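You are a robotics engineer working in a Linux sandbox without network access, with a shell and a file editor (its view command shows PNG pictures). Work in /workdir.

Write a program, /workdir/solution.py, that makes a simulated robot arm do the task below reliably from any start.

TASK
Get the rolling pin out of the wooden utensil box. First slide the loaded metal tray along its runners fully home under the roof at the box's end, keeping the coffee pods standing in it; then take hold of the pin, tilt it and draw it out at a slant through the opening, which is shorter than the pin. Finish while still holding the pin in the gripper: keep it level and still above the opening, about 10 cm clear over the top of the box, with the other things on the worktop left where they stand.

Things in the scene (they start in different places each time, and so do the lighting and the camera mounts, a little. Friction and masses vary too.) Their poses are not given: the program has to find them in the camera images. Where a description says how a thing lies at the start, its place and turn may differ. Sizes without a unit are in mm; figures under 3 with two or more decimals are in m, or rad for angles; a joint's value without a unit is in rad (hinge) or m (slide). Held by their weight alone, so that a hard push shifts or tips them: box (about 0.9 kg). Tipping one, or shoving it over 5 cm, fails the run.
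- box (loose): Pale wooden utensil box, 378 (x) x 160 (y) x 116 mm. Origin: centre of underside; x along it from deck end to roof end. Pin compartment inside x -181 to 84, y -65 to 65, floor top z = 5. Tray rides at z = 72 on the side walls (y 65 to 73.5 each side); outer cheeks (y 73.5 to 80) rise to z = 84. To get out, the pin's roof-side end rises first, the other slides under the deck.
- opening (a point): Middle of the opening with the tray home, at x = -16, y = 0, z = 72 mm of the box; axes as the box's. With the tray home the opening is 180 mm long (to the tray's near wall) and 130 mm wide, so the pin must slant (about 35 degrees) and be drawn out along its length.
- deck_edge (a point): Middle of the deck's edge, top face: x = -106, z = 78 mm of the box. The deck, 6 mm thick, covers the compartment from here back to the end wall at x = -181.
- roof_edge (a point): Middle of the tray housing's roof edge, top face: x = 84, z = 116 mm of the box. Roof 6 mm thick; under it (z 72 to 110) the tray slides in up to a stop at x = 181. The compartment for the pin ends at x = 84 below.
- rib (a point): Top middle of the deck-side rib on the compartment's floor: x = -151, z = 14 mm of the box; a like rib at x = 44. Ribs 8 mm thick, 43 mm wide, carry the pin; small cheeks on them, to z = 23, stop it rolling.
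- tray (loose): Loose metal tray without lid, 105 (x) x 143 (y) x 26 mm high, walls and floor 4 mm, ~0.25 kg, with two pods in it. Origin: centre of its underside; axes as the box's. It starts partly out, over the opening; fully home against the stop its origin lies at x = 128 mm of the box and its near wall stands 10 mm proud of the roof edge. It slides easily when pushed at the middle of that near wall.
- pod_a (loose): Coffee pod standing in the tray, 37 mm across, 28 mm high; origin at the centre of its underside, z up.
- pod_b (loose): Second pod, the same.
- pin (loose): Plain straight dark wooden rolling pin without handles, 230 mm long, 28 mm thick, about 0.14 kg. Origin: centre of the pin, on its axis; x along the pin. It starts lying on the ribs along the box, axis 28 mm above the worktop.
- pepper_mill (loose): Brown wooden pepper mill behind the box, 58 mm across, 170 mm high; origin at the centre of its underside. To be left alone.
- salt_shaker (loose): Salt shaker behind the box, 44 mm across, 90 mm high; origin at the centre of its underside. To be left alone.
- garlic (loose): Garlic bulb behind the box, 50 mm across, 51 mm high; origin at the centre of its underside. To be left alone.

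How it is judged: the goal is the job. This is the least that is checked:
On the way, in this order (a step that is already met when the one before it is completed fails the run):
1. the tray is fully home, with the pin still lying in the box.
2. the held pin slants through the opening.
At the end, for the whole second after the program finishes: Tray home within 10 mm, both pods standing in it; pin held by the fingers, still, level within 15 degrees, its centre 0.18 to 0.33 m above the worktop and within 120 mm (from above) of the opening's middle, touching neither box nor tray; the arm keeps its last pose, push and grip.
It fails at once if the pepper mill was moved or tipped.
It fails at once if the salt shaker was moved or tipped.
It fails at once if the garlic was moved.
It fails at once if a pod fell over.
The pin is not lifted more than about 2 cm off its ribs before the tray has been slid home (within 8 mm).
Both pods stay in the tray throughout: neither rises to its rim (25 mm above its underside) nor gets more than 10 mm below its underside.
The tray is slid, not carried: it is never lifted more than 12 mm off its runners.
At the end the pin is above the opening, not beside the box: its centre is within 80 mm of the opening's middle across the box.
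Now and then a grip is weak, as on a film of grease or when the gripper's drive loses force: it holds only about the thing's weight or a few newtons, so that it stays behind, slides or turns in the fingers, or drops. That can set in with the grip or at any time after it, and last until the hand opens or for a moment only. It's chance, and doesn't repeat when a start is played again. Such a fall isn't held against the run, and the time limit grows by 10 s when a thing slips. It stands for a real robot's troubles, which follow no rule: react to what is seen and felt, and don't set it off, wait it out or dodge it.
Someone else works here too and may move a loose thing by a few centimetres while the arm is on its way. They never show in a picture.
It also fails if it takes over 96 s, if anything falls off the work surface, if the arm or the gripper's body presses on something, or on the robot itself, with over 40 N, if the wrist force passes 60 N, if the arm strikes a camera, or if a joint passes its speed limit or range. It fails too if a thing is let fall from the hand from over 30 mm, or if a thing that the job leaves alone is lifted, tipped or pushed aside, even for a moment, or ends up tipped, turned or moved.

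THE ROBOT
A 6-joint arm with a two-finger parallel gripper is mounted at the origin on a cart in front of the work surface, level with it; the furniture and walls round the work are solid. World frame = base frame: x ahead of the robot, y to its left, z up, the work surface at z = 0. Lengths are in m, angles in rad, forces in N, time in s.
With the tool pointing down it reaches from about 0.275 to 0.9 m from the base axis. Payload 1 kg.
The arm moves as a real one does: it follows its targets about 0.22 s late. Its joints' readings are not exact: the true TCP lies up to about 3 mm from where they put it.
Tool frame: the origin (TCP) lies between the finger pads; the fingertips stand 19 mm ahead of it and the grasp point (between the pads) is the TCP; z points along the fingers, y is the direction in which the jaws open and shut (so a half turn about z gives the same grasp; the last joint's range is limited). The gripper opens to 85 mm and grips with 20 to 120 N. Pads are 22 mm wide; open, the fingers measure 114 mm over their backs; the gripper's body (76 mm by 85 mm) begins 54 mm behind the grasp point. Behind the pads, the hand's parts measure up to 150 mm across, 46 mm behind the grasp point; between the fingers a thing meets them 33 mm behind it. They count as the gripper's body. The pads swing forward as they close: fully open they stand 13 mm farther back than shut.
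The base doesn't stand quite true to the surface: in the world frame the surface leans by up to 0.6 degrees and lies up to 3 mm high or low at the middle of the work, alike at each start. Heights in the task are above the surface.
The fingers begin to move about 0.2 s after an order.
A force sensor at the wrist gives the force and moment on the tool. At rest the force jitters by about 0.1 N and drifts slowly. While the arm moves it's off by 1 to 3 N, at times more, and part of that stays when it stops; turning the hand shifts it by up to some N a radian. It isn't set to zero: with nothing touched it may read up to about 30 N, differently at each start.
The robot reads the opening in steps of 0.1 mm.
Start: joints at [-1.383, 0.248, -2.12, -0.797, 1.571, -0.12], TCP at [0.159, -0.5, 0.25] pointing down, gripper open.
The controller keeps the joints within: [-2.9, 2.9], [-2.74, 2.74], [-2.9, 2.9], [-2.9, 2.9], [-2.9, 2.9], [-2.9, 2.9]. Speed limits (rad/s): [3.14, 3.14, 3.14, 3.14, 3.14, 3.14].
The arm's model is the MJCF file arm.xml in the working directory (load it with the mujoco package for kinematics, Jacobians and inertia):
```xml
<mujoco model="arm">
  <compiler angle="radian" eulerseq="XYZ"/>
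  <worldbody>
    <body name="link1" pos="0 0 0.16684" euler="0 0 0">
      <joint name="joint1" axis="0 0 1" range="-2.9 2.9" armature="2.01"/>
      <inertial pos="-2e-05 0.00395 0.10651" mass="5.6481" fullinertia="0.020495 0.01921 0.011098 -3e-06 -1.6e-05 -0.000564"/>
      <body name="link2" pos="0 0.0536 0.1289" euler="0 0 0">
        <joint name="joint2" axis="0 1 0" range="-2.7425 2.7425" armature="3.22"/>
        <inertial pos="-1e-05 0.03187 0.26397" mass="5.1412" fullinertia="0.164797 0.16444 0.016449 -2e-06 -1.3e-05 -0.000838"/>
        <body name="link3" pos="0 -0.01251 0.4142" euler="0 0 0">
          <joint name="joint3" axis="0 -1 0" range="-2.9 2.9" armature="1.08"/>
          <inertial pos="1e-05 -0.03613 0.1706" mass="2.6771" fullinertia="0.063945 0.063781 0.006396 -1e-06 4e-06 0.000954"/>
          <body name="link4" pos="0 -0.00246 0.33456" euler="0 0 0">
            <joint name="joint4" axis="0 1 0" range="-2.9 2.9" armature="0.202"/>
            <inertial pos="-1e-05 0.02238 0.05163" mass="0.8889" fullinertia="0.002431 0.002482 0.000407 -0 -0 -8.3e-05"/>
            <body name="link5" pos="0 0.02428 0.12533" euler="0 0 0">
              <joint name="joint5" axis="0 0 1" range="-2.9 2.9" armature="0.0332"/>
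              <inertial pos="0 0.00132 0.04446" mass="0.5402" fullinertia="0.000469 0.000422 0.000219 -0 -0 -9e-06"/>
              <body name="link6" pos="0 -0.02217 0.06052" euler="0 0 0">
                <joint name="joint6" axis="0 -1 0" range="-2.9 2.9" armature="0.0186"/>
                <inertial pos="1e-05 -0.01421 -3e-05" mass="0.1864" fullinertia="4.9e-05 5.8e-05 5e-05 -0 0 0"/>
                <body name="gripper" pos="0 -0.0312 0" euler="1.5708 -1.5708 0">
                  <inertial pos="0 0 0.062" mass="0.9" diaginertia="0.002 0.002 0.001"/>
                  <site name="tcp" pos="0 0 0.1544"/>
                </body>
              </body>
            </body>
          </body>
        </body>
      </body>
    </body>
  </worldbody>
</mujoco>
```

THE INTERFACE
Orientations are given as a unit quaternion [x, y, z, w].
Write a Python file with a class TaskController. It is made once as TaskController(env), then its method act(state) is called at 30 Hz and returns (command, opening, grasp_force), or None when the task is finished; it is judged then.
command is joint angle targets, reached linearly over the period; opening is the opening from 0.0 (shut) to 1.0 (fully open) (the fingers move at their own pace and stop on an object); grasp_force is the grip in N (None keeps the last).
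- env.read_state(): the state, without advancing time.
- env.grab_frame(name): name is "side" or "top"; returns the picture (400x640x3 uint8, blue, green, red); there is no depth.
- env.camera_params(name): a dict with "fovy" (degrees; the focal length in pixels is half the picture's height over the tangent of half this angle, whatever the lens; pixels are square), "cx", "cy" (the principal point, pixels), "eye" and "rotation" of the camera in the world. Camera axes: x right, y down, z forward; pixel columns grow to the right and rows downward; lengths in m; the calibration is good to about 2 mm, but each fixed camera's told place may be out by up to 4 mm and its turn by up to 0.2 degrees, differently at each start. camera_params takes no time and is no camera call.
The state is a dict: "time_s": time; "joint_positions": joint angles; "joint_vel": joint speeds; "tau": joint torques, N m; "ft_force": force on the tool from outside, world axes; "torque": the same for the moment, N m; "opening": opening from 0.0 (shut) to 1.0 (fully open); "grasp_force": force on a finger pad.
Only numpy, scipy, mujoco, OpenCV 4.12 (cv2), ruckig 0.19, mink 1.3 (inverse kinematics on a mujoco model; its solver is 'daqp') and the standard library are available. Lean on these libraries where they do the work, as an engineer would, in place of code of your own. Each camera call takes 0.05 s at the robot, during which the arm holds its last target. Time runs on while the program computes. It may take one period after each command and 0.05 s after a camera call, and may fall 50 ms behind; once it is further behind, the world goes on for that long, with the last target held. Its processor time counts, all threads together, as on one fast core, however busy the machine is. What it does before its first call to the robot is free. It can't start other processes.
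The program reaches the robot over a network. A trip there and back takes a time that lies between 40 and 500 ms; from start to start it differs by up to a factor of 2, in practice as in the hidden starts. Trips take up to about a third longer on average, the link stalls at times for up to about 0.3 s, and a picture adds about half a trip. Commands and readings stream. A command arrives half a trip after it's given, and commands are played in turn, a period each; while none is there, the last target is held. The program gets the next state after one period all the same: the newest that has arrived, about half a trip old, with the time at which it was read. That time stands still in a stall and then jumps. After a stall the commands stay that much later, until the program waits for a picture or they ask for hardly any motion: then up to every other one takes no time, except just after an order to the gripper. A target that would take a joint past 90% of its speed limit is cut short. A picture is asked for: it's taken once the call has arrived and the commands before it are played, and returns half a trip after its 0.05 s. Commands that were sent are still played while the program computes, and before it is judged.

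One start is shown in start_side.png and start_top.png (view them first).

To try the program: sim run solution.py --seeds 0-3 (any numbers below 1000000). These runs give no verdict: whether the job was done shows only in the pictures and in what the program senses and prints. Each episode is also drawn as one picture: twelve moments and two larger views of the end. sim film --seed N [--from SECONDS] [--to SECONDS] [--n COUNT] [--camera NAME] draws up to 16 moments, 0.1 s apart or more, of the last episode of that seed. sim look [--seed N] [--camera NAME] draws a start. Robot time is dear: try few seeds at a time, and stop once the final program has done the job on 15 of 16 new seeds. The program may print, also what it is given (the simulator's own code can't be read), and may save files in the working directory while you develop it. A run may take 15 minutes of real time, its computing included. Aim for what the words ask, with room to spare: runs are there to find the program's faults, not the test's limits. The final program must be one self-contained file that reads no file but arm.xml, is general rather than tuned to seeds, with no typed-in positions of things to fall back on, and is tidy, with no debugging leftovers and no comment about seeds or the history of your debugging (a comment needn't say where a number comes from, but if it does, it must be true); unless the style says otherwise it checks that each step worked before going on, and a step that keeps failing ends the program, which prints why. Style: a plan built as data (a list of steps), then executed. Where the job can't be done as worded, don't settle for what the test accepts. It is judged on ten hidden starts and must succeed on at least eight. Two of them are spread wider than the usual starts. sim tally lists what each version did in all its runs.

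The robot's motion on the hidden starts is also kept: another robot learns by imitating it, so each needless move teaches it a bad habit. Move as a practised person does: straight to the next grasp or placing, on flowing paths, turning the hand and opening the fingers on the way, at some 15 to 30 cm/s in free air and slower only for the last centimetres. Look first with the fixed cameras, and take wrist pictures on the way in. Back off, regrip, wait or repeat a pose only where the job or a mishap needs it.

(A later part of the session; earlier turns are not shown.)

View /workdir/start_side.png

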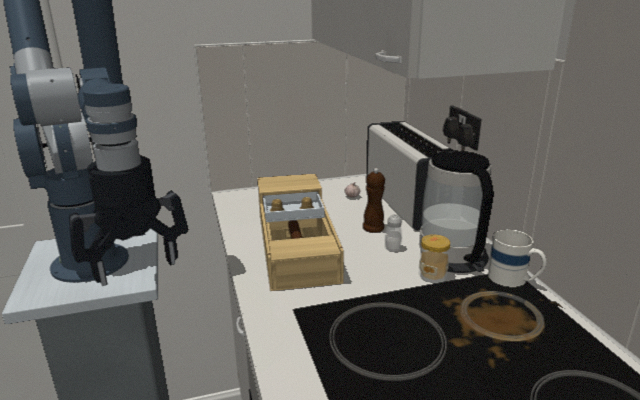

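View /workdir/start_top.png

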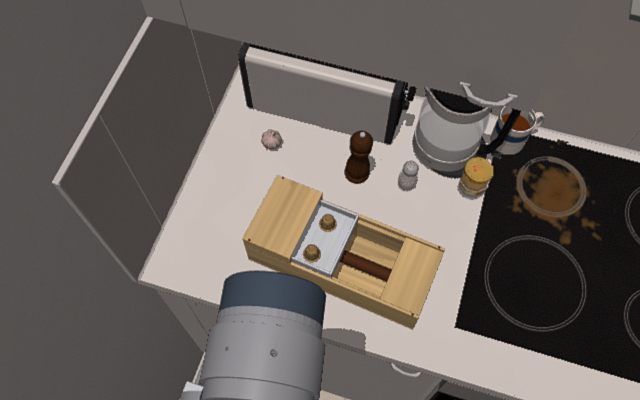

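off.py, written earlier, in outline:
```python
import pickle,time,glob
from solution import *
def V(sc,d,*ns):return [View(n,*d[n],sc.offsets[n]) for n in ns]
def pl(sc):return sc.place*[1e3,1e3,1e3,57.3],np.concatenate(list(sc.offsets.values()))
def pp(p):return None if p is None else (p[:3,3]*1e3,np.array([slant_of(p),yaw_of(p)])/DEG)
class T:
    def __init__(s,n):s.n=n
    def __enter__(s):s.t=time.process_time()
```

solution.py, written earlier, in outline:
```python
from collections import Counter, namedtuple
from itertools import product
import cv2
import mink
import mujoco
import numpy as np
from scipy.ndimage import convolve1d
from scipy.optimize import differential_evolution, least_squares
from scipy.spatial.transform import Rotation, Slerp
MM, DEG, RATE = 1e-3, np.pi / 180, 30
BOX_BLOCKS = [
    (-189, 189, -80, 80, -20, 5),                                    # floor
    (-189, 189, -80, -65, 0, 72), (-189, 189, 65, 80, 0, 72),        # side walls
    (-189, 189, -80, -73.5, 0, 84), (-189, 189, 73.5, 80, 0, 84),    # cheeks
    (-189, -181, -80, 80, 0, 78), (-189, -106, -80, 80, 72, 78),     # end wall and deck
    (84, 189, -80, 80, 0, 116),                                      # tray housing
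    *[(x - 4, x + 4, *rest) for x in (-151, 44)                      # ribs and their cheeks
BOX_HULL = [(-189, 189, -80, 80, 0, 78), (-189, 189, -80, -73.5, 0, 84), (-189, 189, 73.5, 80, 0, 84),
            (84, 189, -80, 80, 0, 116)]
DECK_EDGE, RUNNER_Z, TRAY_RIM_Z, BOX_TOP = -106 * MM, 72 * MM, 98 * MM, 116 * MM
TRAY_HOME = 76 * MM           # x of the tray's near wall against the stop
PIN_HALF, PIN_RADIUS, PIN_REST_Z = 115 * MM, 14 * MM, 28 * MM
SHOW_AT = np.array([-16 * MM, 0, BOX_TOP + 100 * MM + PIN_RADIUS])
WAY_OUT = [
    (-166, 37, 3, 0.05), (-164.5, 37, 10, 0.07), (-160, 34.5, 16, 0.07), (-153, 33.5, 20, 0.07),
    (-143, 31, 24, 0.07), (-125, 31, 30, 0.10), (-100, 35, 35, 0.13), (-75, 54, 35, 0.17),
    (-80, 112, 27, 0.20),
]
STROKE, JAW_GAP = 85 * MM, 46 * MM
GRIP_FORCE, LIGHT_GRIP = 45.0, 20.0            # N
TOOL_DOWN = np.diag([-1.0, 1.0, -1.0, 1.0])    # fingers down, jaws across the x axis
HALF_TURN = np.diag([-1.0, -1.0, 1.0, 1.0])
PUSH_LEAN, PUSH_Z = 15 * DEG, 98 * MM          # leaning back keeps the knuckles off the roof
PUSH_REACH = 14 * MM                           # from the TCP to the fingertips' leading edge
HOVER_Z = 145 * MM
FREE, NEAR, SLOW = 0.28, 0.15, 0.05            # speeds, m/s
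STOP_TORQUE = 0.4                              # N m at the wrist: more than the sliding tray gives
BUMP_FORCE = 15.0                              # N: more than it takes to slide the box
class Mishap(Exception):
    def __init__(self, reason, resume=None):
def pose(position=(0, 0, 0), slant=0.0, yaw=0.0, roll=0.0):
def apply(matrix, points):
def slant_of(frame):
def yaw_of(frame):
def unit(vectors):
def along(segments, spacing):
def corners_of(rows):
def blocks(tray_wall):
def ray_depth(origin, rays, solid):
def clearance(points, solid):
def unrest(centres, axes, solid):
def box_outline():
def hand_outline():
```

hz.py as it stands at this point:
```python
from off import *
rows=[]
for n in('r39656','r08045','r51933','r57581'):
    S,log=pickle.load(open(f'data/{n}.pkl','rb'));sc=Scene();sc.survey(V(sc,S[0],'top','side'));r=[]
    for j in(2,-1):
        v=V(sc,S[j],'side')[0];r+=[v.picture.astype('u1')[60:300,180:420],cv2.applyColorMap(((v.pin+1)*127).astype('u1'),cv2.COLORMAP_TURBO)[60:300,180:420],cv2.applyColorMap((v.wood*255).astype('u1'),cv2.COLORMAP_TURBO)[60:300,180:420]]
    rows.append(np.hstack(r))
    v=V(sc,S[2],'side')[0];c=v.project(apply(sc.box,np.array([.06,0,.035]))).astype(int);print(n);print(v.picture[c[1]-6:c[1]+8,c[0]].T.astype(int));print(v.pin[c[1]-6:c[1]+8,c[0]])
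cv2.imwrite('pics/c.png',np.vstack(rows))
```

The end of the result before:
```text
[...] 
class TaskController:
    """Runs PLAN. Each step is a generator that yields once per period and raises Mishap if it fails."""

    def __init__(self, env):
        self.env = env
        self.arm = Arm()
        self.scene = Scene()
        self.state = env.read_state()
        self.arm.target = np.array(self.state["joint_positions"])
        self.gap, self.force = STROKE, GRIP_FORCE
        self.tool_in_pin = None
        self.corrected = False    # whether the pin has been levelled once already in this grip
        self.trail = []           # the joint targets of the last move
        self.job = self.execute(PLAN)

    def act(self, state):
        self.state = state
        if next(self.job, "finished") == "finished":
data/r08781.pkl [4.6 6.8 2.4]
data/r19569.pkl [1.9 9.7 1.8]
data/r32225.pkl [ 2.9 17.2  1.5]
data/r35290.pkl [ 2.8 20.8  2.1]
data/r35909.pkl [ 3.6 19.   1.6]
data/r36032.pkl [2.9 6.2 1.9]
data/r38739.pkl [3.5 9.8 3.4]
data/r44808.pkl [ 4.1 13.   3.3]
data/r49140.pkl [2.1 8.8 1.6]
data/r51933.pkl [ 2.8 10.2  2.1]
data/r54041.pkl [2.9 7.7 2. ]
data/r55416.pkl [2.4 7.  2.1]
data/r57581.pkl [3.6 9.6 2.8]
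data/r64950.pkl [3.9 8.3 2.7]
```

```bash
cd /workdir; sim run solution.py --seeds 100-107
```

```text
seed 100: ran (14.8 s, 0.15 s of it while the program computed)
  peaks (forces smoothed over 0.04 s; joint_speed as a share of its limit): {'wrist_N': 6.91, 'joint_speed': 0.34}
  printed:
    13.3 s: the tray is home and the pin is held level above the opening
seed 101: ran (14.51 s, 0.13 s of it while the program computed)
  peaks (forces smoothed over 0.04 s; joint_speed as a share of its limit): {'wrist_N': 7.16, 'joint_speed': 0.33}
  printed:
    13.0 s: the tray is home and the pin is held level above the opening
seed 102: ran (16.2 s, 0.15 s of it while the program computed)
  peaks (forces smoothed over 0.04 s; joint_speed as a share of its limit): {'wrist_N': 6.83, 'joint_speed': 0.34}
  printed:
    14.7 s: the tray is home and the pin is held level above the opening
seed 103: ran (29.27 s, 0.42 s of it while the program computed)
  peaks (forces smoothed over 0.04 s; joint_speed as a share of its limit): {'wrist_N': 6.68, 'joint_speed': 0.31}
  printed:
    12.0 s, 'draw it out': the grip went weak
    15.2 s, 'put it back': the pin may not lie as it did
    27.7 s: the tray is home and the pin is held level above the opening
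seed 104: ran (14.07 s, 0.06 s of it while the program computed)
  peaks (forces smoothed over 0.04 s; joint_speed as a share of its limit): {'wrist_N': 5.87, 'joint_speed': 0.34}
  printed:
    12.7 s: the tray is home and the pin is held level above the opening
seed 105: ran (16.02 s, 0.07 s of it while the program computed)
  peaks (forces smoothed over 0.04 s; joint_speed as a share of its limit): {'wrist_N': 5.79, 'joint_speed': 0.34}
  printed:
    14.6 s: the tray is home and the pin is held level above the opening
seed 106: ran (16.45 s, 0.07 s of it while the program computed)
  peaks (forces smoothed over 0.04 s; joint_speed as a share of its limit): {'wrist_N': 8.11, 'joint_speed': 0.32}
  printed:
    15.0 s: the tray is home and the pin is held level above the opening
seed 107: ran (15.32 s, 0.26 s of it while the program computed)
  peaks (forces smoothed over 0.04 s; joint_speed as a share of its limit): {'wrist_N': 3.93, 'joint_speed': 0.31}
  printed:
    13.8 s: the tray is home and the pin is held level above the opening
seed 100 drawn, picture: /workdir/pics/film_35_100.png
seed 101 drawn, picture: /workdir/pics/film_35_101.png
seed 102 drawn, picture: /workdir/pics/film_35_102.png
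seed 103 drawn, picture: /workdir/pics/film_35_103.png
seed 104 drawn, picture: /workdir/pics/film_35_104.png
seed 105 drawn, picture: /workdir/pics/film_35_105.png
seed 106 drawn, picture: /workdir/pics/film_35_106.png
seed 107 drawn, picture: /workdir/pics/film_35_107.png
8 run
```

View /workdir/pics/film_35_103.png

```bash
cd /workdir; sim film --seed 100 --from 8.5 --to 12.5 --n 12 --camera side; sim run solution.py --seeds 108-115
```

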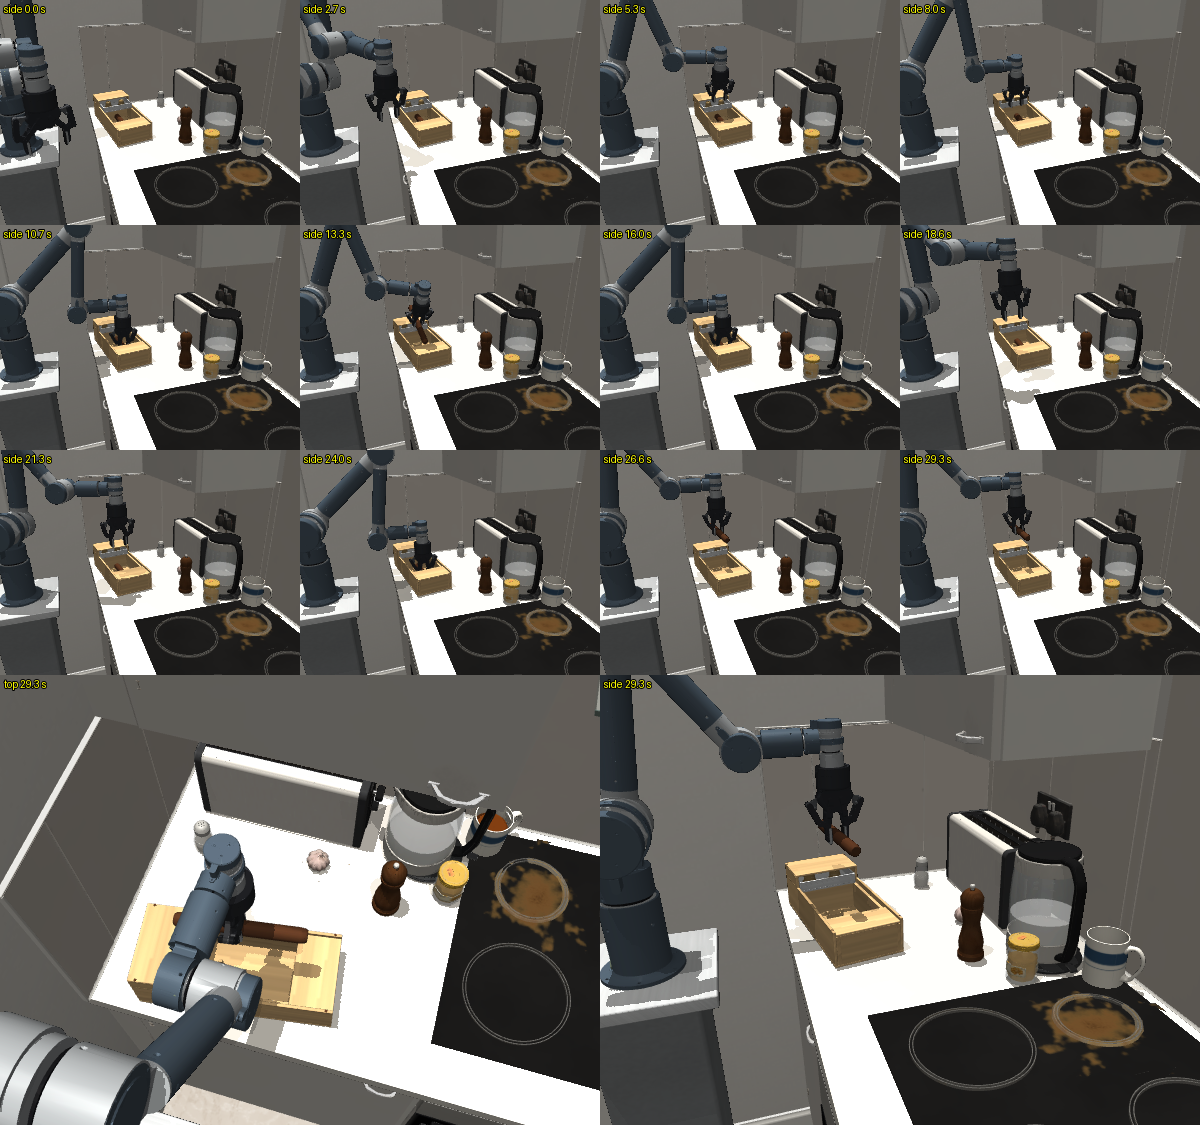

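```text
picture: /workdir/pics/part_0_100.png
seed 108: ran (14.6 s, 0.33 s of it while the program computed)
  peaks (forces smoothed over 0.04 s; joint_speed as a share of its limit): {'wrist_N': 4.66, 'joint_speed': 0.32}
  printed:
    13.1 s: the tray is home and the pin is held level above the opening
seed 109: ran (16.66 s, 0.35 s of it while the program computed)
  peaks (forces smoothed over 0.04 s; joint_speed as a share of its limit): {'wrist_N': 5.81, 'joint_speed': 0.34}
  printed:
    15.1 s: the tray is home and the pin is held level above the opening
seed 110: ran (14.82 s, 0.11 s of it while the program computed)
  peaks (forces smoothed over 0.04 s; joint_speed as a share of its limit): {'wrist_N': 6.65, 'joint_speed': 0.32}
  printed:
    13.4 s: the tray is home and the pin is held level above the opening
seed 111: ran (16.09 s, 0.08 s of it while the program computed)
  peaks (forces smoothed over 0.04 s; joint_speed as a share of its limit): {'wrist_N': 4.49, 'joint_speed': 0.33}
  printed:
    14.6 s: the tray is home and the pin is held level above the opening
seed 112: ran (17.01 s, 0.22 s of it while the program computed)
  peaks (forces smoothed over 0.04 s; joint_speed as a share of its limit): {'wrist_N': 5.34, 'joint_speed': 0.36}
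  printed:
    15.5 s: the tray is home and the pin is held level above the opening
seed 113: ran (14.36 s, 0.17 s of it while the program computed)
  peaks (forces smoothed over 0.04 s; joint_speed as a share of its limit): {'wrist_N': 6.11, 'joint_speed': 0.31}
  printed:
    12.9 s: the tray is home and the pin is held level above the opening
seed 114: ran (14.87 s, 0.22 s of it while the program computed)
  peaks (forces smoothed over 0.04 s; joint_speed as a share of its limit): {'wrist_N': 5.01, 'joint_speed': 0.32}
  printed:
    13.4 s: the tray is home and the pin is held level above the opening
seed 115: ran (15.37 s, 0.23 s of it while the program computed)
  peaks (forces smoothed over 0.04 s; joint_speed as a share of its limit): {'wrist_N': 6.83, 'joint_speed': 0.33}
  printed:
    14.0 s: the tray is home and the pin is held level above the opening
seed 108 drawn, picture: /workdir/pics/film_43_108.png
seed 109 drawn, picture: /workdir/pics/film_43_109.png
seed 110 drawn, picture: /workdir/pics/film_43_110.png
seed 111 drawn, picture: /workdir/pics/film_43_111.png
seed 112 drawn, picture: /workdir/pics/film_43_112.png
seed 113 drawn, picture: /workdir/pics/film_43_113.png
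seed 114 drawn, picture: /workdir/pics/film_43_114.png
seed 115 drawn, picture: /workdir/pics/film_43_115.png
8 run
```

```bash
cd /workdir; python3 - <<'E'
import cv2,glob,numpy as np
fs=sorted(glob.glob('pics/film_35_1*.png')+glob.glob('pics/film_43_1*.png'),key=lambda f:f[-7:])
T=[]
for f in fs:
    im=cv2.imread(f);a=cv2.resize(im[770:1000,770:1030],None,fx=1.8,fy=1.8,interpolation=cv2.INTER_CUBIC);b=cv2.resize(im[75:160,85:215],(182,119),interpolation=cv2.INTER_CUBIC);a[:119,-182:]=b
    cv2.putText(a,f[-7:-4],(4,20),0,.7,(0,255,255),2);T.append(a)
cv2.imwrite('pics/c.png',np.vstack([np.hstack(T[i:i+4]) for i in range(0,16,4)]))
E
sim tally solution.py; grep -n -i "debug\|seed" solution.py
```

View /workdir/pics/c.png

View /workdir/pics/part_0_100.png

```text
versions 1-4: 16 runs
version 5, d2.py: 1 runs, on seeds 11; peak wrist force 19 N, highest fall 0 mm, largest shift of a thing to be left alone 2 mm
version 6, d3.py: 1 runs, on seeds 12; peak wrist force 5 N, highest fall 45 mm, largest shift of a thing to be left alone 0 mm
version 7, d4.py: 1 runs, on seeds 13; peak wrist force 5 N, highest fall 69 mm, largest shift of a thing to be left alone 2 mm
version 8, d1.py: 1 runs, on seeds 10; peak wrist force 6 N, highest fall 9 mm, largest shift of a thing to be left alone 1 mm
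version 9, d2.py: 1 runs, on seeds 14; peak wrist force 20 N, highest fall 12 mm, largest shift of a thing to be left alone 2 mm
version 10, d3.py: 1 runs, on seeds 15; peak wrist force 5 N, highest fall 24 mm, largest shift of a thing to be left alone 0 mm
version 11, d4.py: 1 runs, on seeds 16; peak wrist force 6 N, highest fall 0 mm, largest shift of a thing to be left alone 2 mm
version 12, d5.py: 1 runs, on seeds 17; peak wrist force 4 N, highest fall 0 mm, largest shift of a thing to be left alone 0 mm
version 13, d2.py: 1 runs, on seeds 14; peak wrist force 8 N, highest fall 8 mm, largest shift of a thing to be left alone 2 mm
version 14, d4.py: 1 runs, on seeds 18; peak wrist force 9 N, highest fall 1 mm, largest shift of a thing to be left alone 2 mm
version 15, d5.py: 1 runs, on seeds 19; peak wrist force 6 N, highest fall 0 mm, largest shift of a thing to be left alone 2 mm
version 16, solution.py as it stands: 16 runs, on seeds 100-115; peak wrist force 8 N, highest fall 1 mm, largest shift of a thing to be left alone 2 mm
441:                                      vectorized=True, updating="deferred", polish=False, seed=0).x
```

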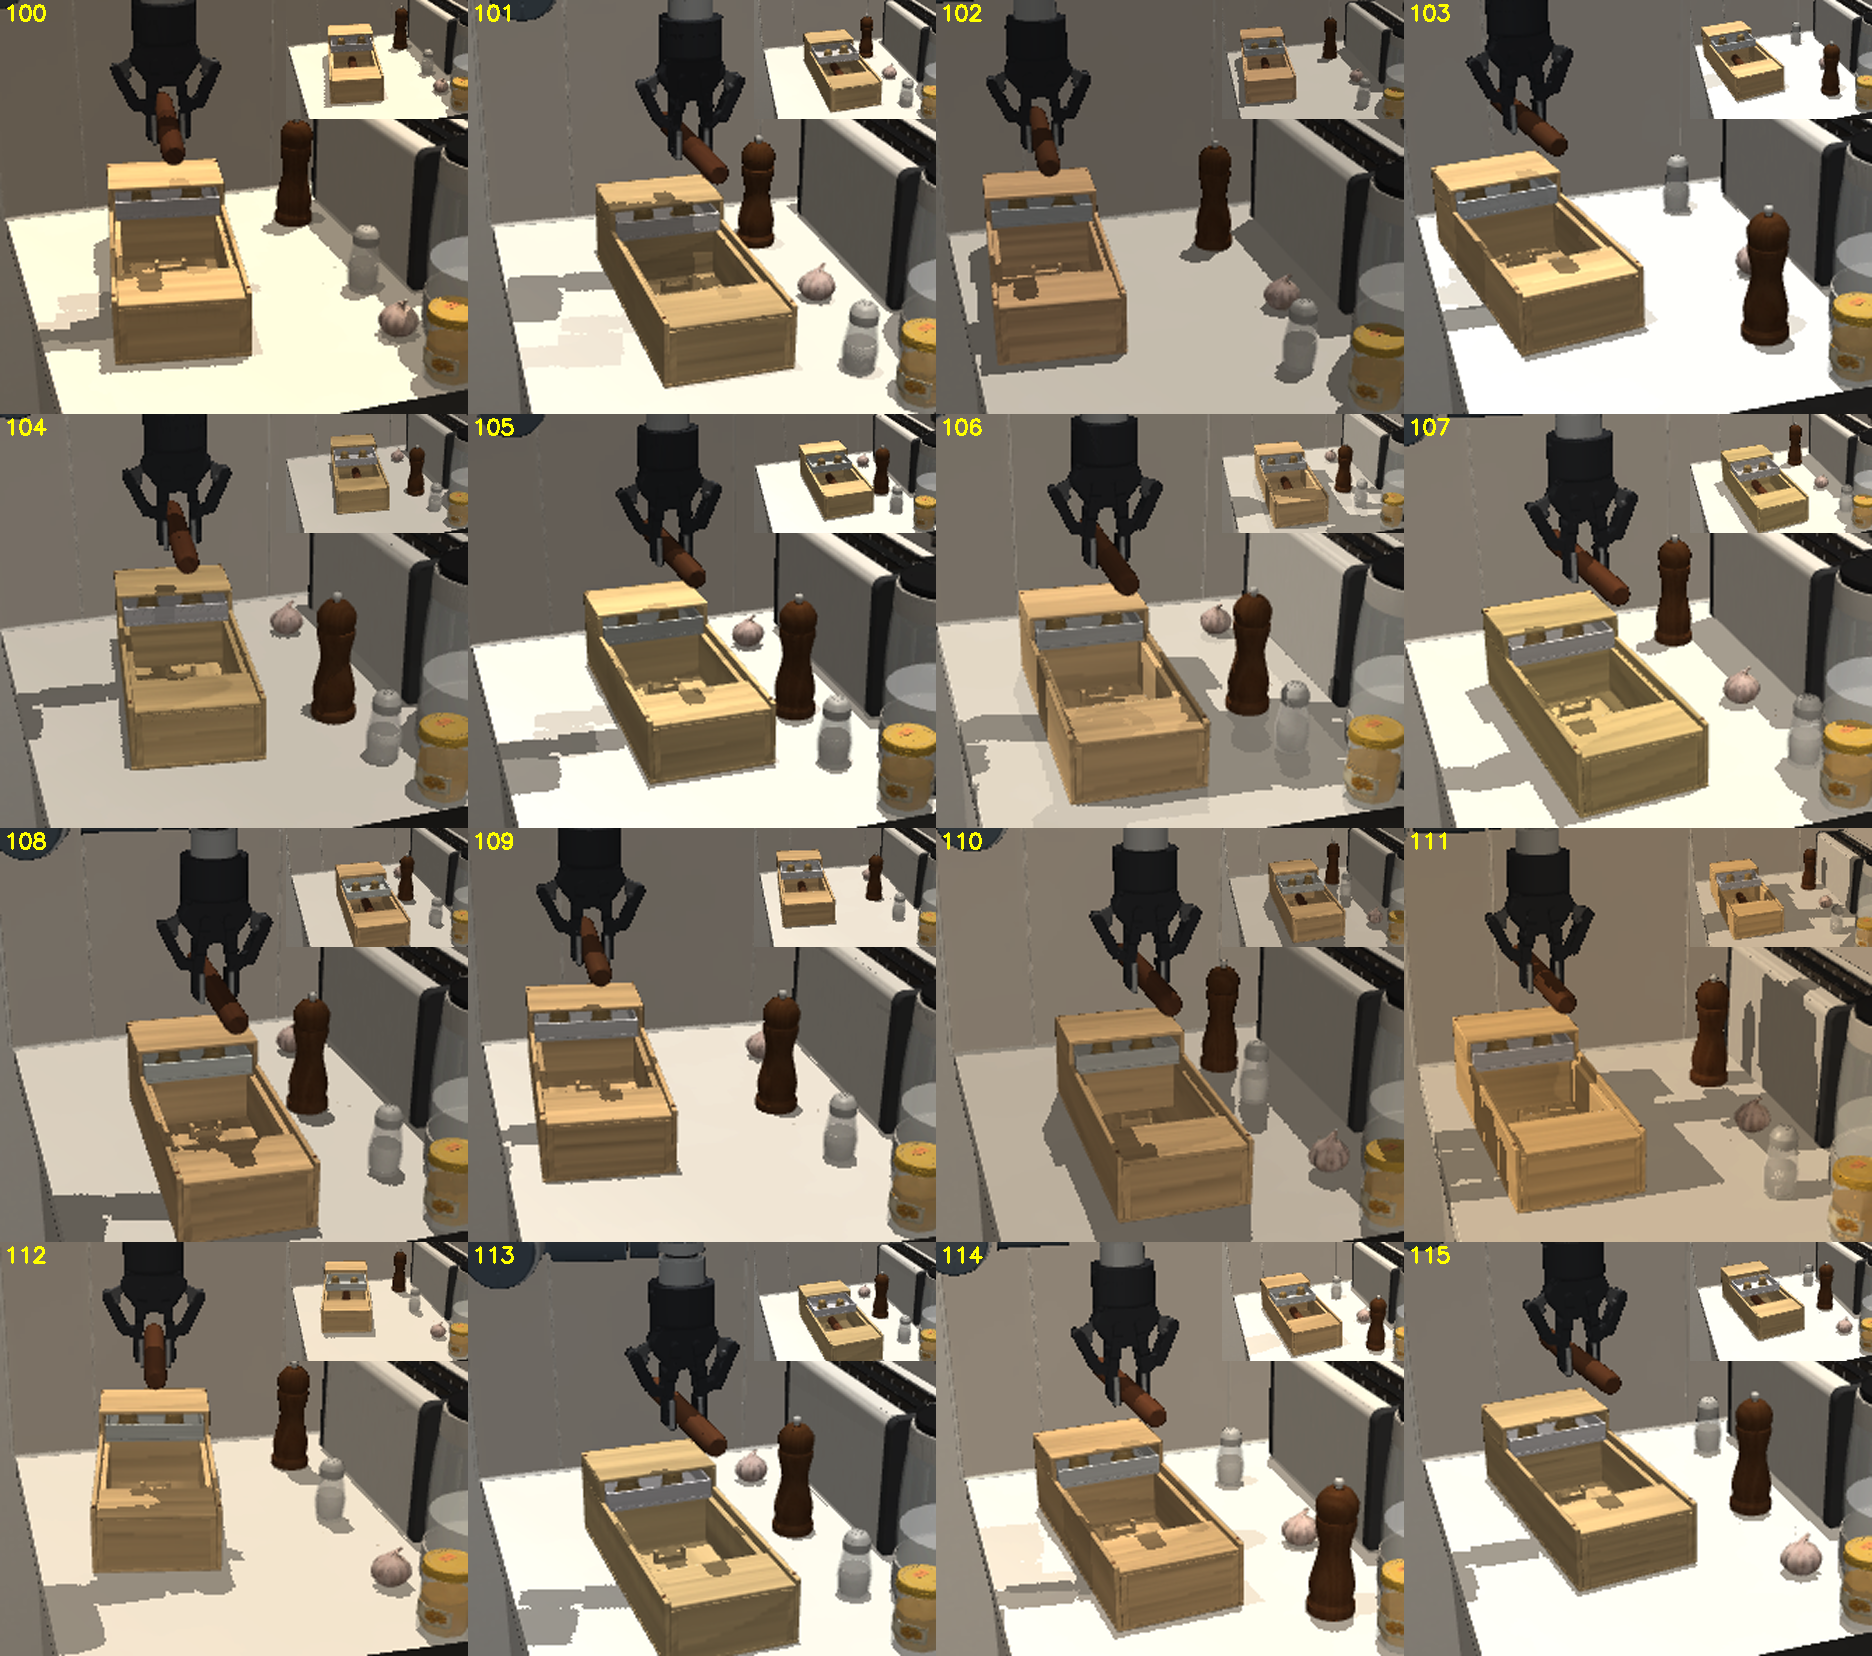

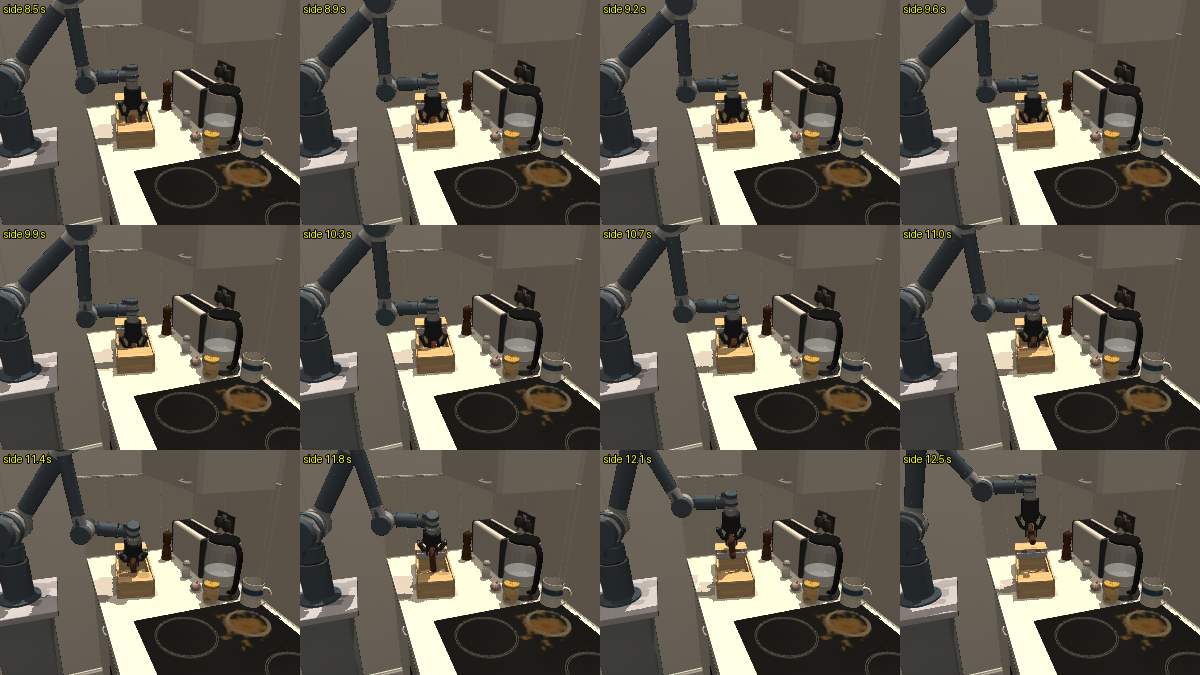

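```bash
cd /workdir; sim tally probe.py; sim tally explore.py | head -5; python3 - <<'E'
from off import *
import glob
def cen(v,seed):
    x,y=seed;w=v.picture[y-22:y+22,x-22:x+22];return w.mean(2).astype('f4')
for f in sorted(glob.glob('data/r*.pkl')):
    S,log=pickle.load(open(f,'rb'));sc=Scene();sc.survey(V(sc,S[0],'top','side'))
    m=sc.clutter['side'].astype('u1');m[:,:300]=0;m[:,425:]=0;m[270:]=0;m[:130]=0;n,l,st,c=cv2.connectedComponentsWithStats(m);out=[]
    for k in range(1,n):
        if st[k,4]<120:continue
        x,y,w,h=st[k,:4];g=lambda d:cv2.GaussianBlur(d['side'][0].astype('f4')[...,2]-d['side'][0].astype('f4')[...,1],(0,0),1)[y-3:y+h+3,x-3:x+w+3].copy()
        r=[]
        for j in(1,-1):
            try:r.append(cv2.findTransformECC(g(S[0]),g(S[j]),np.eye(2,3,dtype='f4'),cv2.MOTION_TRANSLATION)[1][:,2]*2.7)
            except:r.append(np.full(2,np.nan))
        out.append(('mill' if h>40 else 'garlic',np.concatenate(r)))
    print(f[5:11],*[f'{a} {b}' for a,b in out])
E
```

```text
versions 1-4: 16 runs
version 5, d2.py: 1 runs, on seeds 11; peak wrist force 19 N, highest fall 0 mm, largest shift of a thing to be left alone 2 mm
version 6, d3.py: 1 runs, on seeds 12; peak wrist force 5 N, highest fall 45 mm, largest shift of a thing to be left alone 0 mm
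version 7, d4.py: 1 runs, on seeds 13; peak wrist force 5 N, highest fall 69 mm, largest shift of a thing to be left alone 2 mm
version 8, d1.py: 1 runs, on seeds 10; peak wrist force 6 N, highest fall 9 mm, largest shift of a thing to be left alone 1 mm
version 9, d2.py: 1 runs, on seeds 14; peak wrist force 20 N, highest fall 12 mm, largest shift of a thing to be left alone 2 mm
version 10, d3.py: 1 runs, on seeds 15; peak wrist force 5 N, highest fall 24 mm, largest shift of a thing to be left alone 0 mm
version 11, d4.py: 1 runs, on seeds 16; peak wrist force 6 N, highest fall 0 mm, largest shift of a thing to be left alone 2 mm
version 12, d5.py: 1 runs, on seeds 17; peak wrist force 4 N, highest fall 0 mm, largest shift of a thing to be left alone 0 mm
version 13, d2.py: 1 runs, on seeds 14; peak wrist force 8 N, highest fall 8 mm, largest shift of a thing to be left alone 2 mm
version 14, d4.py: 1 runs, on seeds 18; peak wrist force 9 N, highest fall 1 mm, largest shift of a thing to be left alone 2 mm
version 15, d5.py: 1 runs, on seeds 19; peak wrist force 6 N, highest fall 0 mm, largest shift of a thing to be left alone 2 mm
version 16, solution.py: 16 runs, on seeds 100-115; peak wrist force 8 N, highest fall 1 mm, largest shift of a thing to be left alone 2 mm
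versions 1-4: 16 runs
version 5, d2.py: 1 runs, on seeds 11; peak wrist force 19 N, highest fall 0 mm, largest shift of a thing to be left alone 2 mm
version 6, d3.py: 1 runs, on seeds 12; peak wrist force 5 N, highest fall 45 mm, largest shift of a thing to be left alone 0 mm
version 7, d4.py: 1 runs, on seeds 13; peak wrist force 5 N, highest fall 69 mm, largest shift of a thing to be left alone 2 mm
version 8, d1.py: 1 runs, on seeds 10; peak wrist force 6 N, highest fall 9 mm, largest shift of a thing to be left alone 1 mm
r08045 mill [-0.5 -0.3 -0.2 -0.3]
r08781 garlic [-0.3 -0.3 -0.3 -0.1]
r10078 mill [-0.1 -0.  -0.1 -0. ] garlic [0.1 0.2 0.1 0.3]
r19569 mill [-0.1  0.  -0.1  0. ]
r32225 mill [-0.2 -0.1 -0.2 -0.1] garlic [ 0.3 -0.   0.1 -0.1]
r35290 mill [-0.2  0.  -0.2  0.1] garlic [ 0.  -0.  -0.1  0.1]
r35909 mill [-0.1  0.3 -0.   0.1] garlic [-0.1  0.2 -0.   0.1]
r36032 mill [-0.1 -0.  -0.  -0.1]
r38739 mill [-0.  -0.2 -0.1 -0.1] garlic [-0.1 -0.  -0.2 -0.1]
r39656 mill [-0.  -0.1 -0.3  0. ] garlic [-0.1  0.1 -0.1  0.1]
r44808 mill [-0.1  0.2 -0.   0.1]
r49140 mill [-0.1  0.1 -0.2  0. ] garlic [ 0.   0.1 -0.   0.2]
r51933 mill [-0.2  0.1 -0.2  0.1]
r54041 mill [-0.2  0.1 -0.2  0. ] garlic [-0.  -0.2 -0.2 -0.6]
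r55416 garlic [0.2 0.2 0.3 0.1]
r57581 mill [-0.1  0.   0.  -0. ] garlic [ 0.  -0.4  0.1 -0.5]
r60743 mill [-0.  -0.1 -0.2  0.2] garlic [ 0.2 -0.1  0.1  0. ]
r64950 mill [ 0.   0.1 -0.1  0. ]
```

```bash
cd /workdir; rm -rf data __pycache__ d[1-5].py dev.py explore.py probe.py vis0.py m.py m2.py sh.py lg.py st.py ov.py nu.py hz.py rp.py off.py clr.py wrap.txt; ls; python3 -B -c "import solution; print(len(solution.PLAN),'steps')"
```

```text
arm.xml
pics
solution.py
start_side.png
start_top.png
15 steps
```

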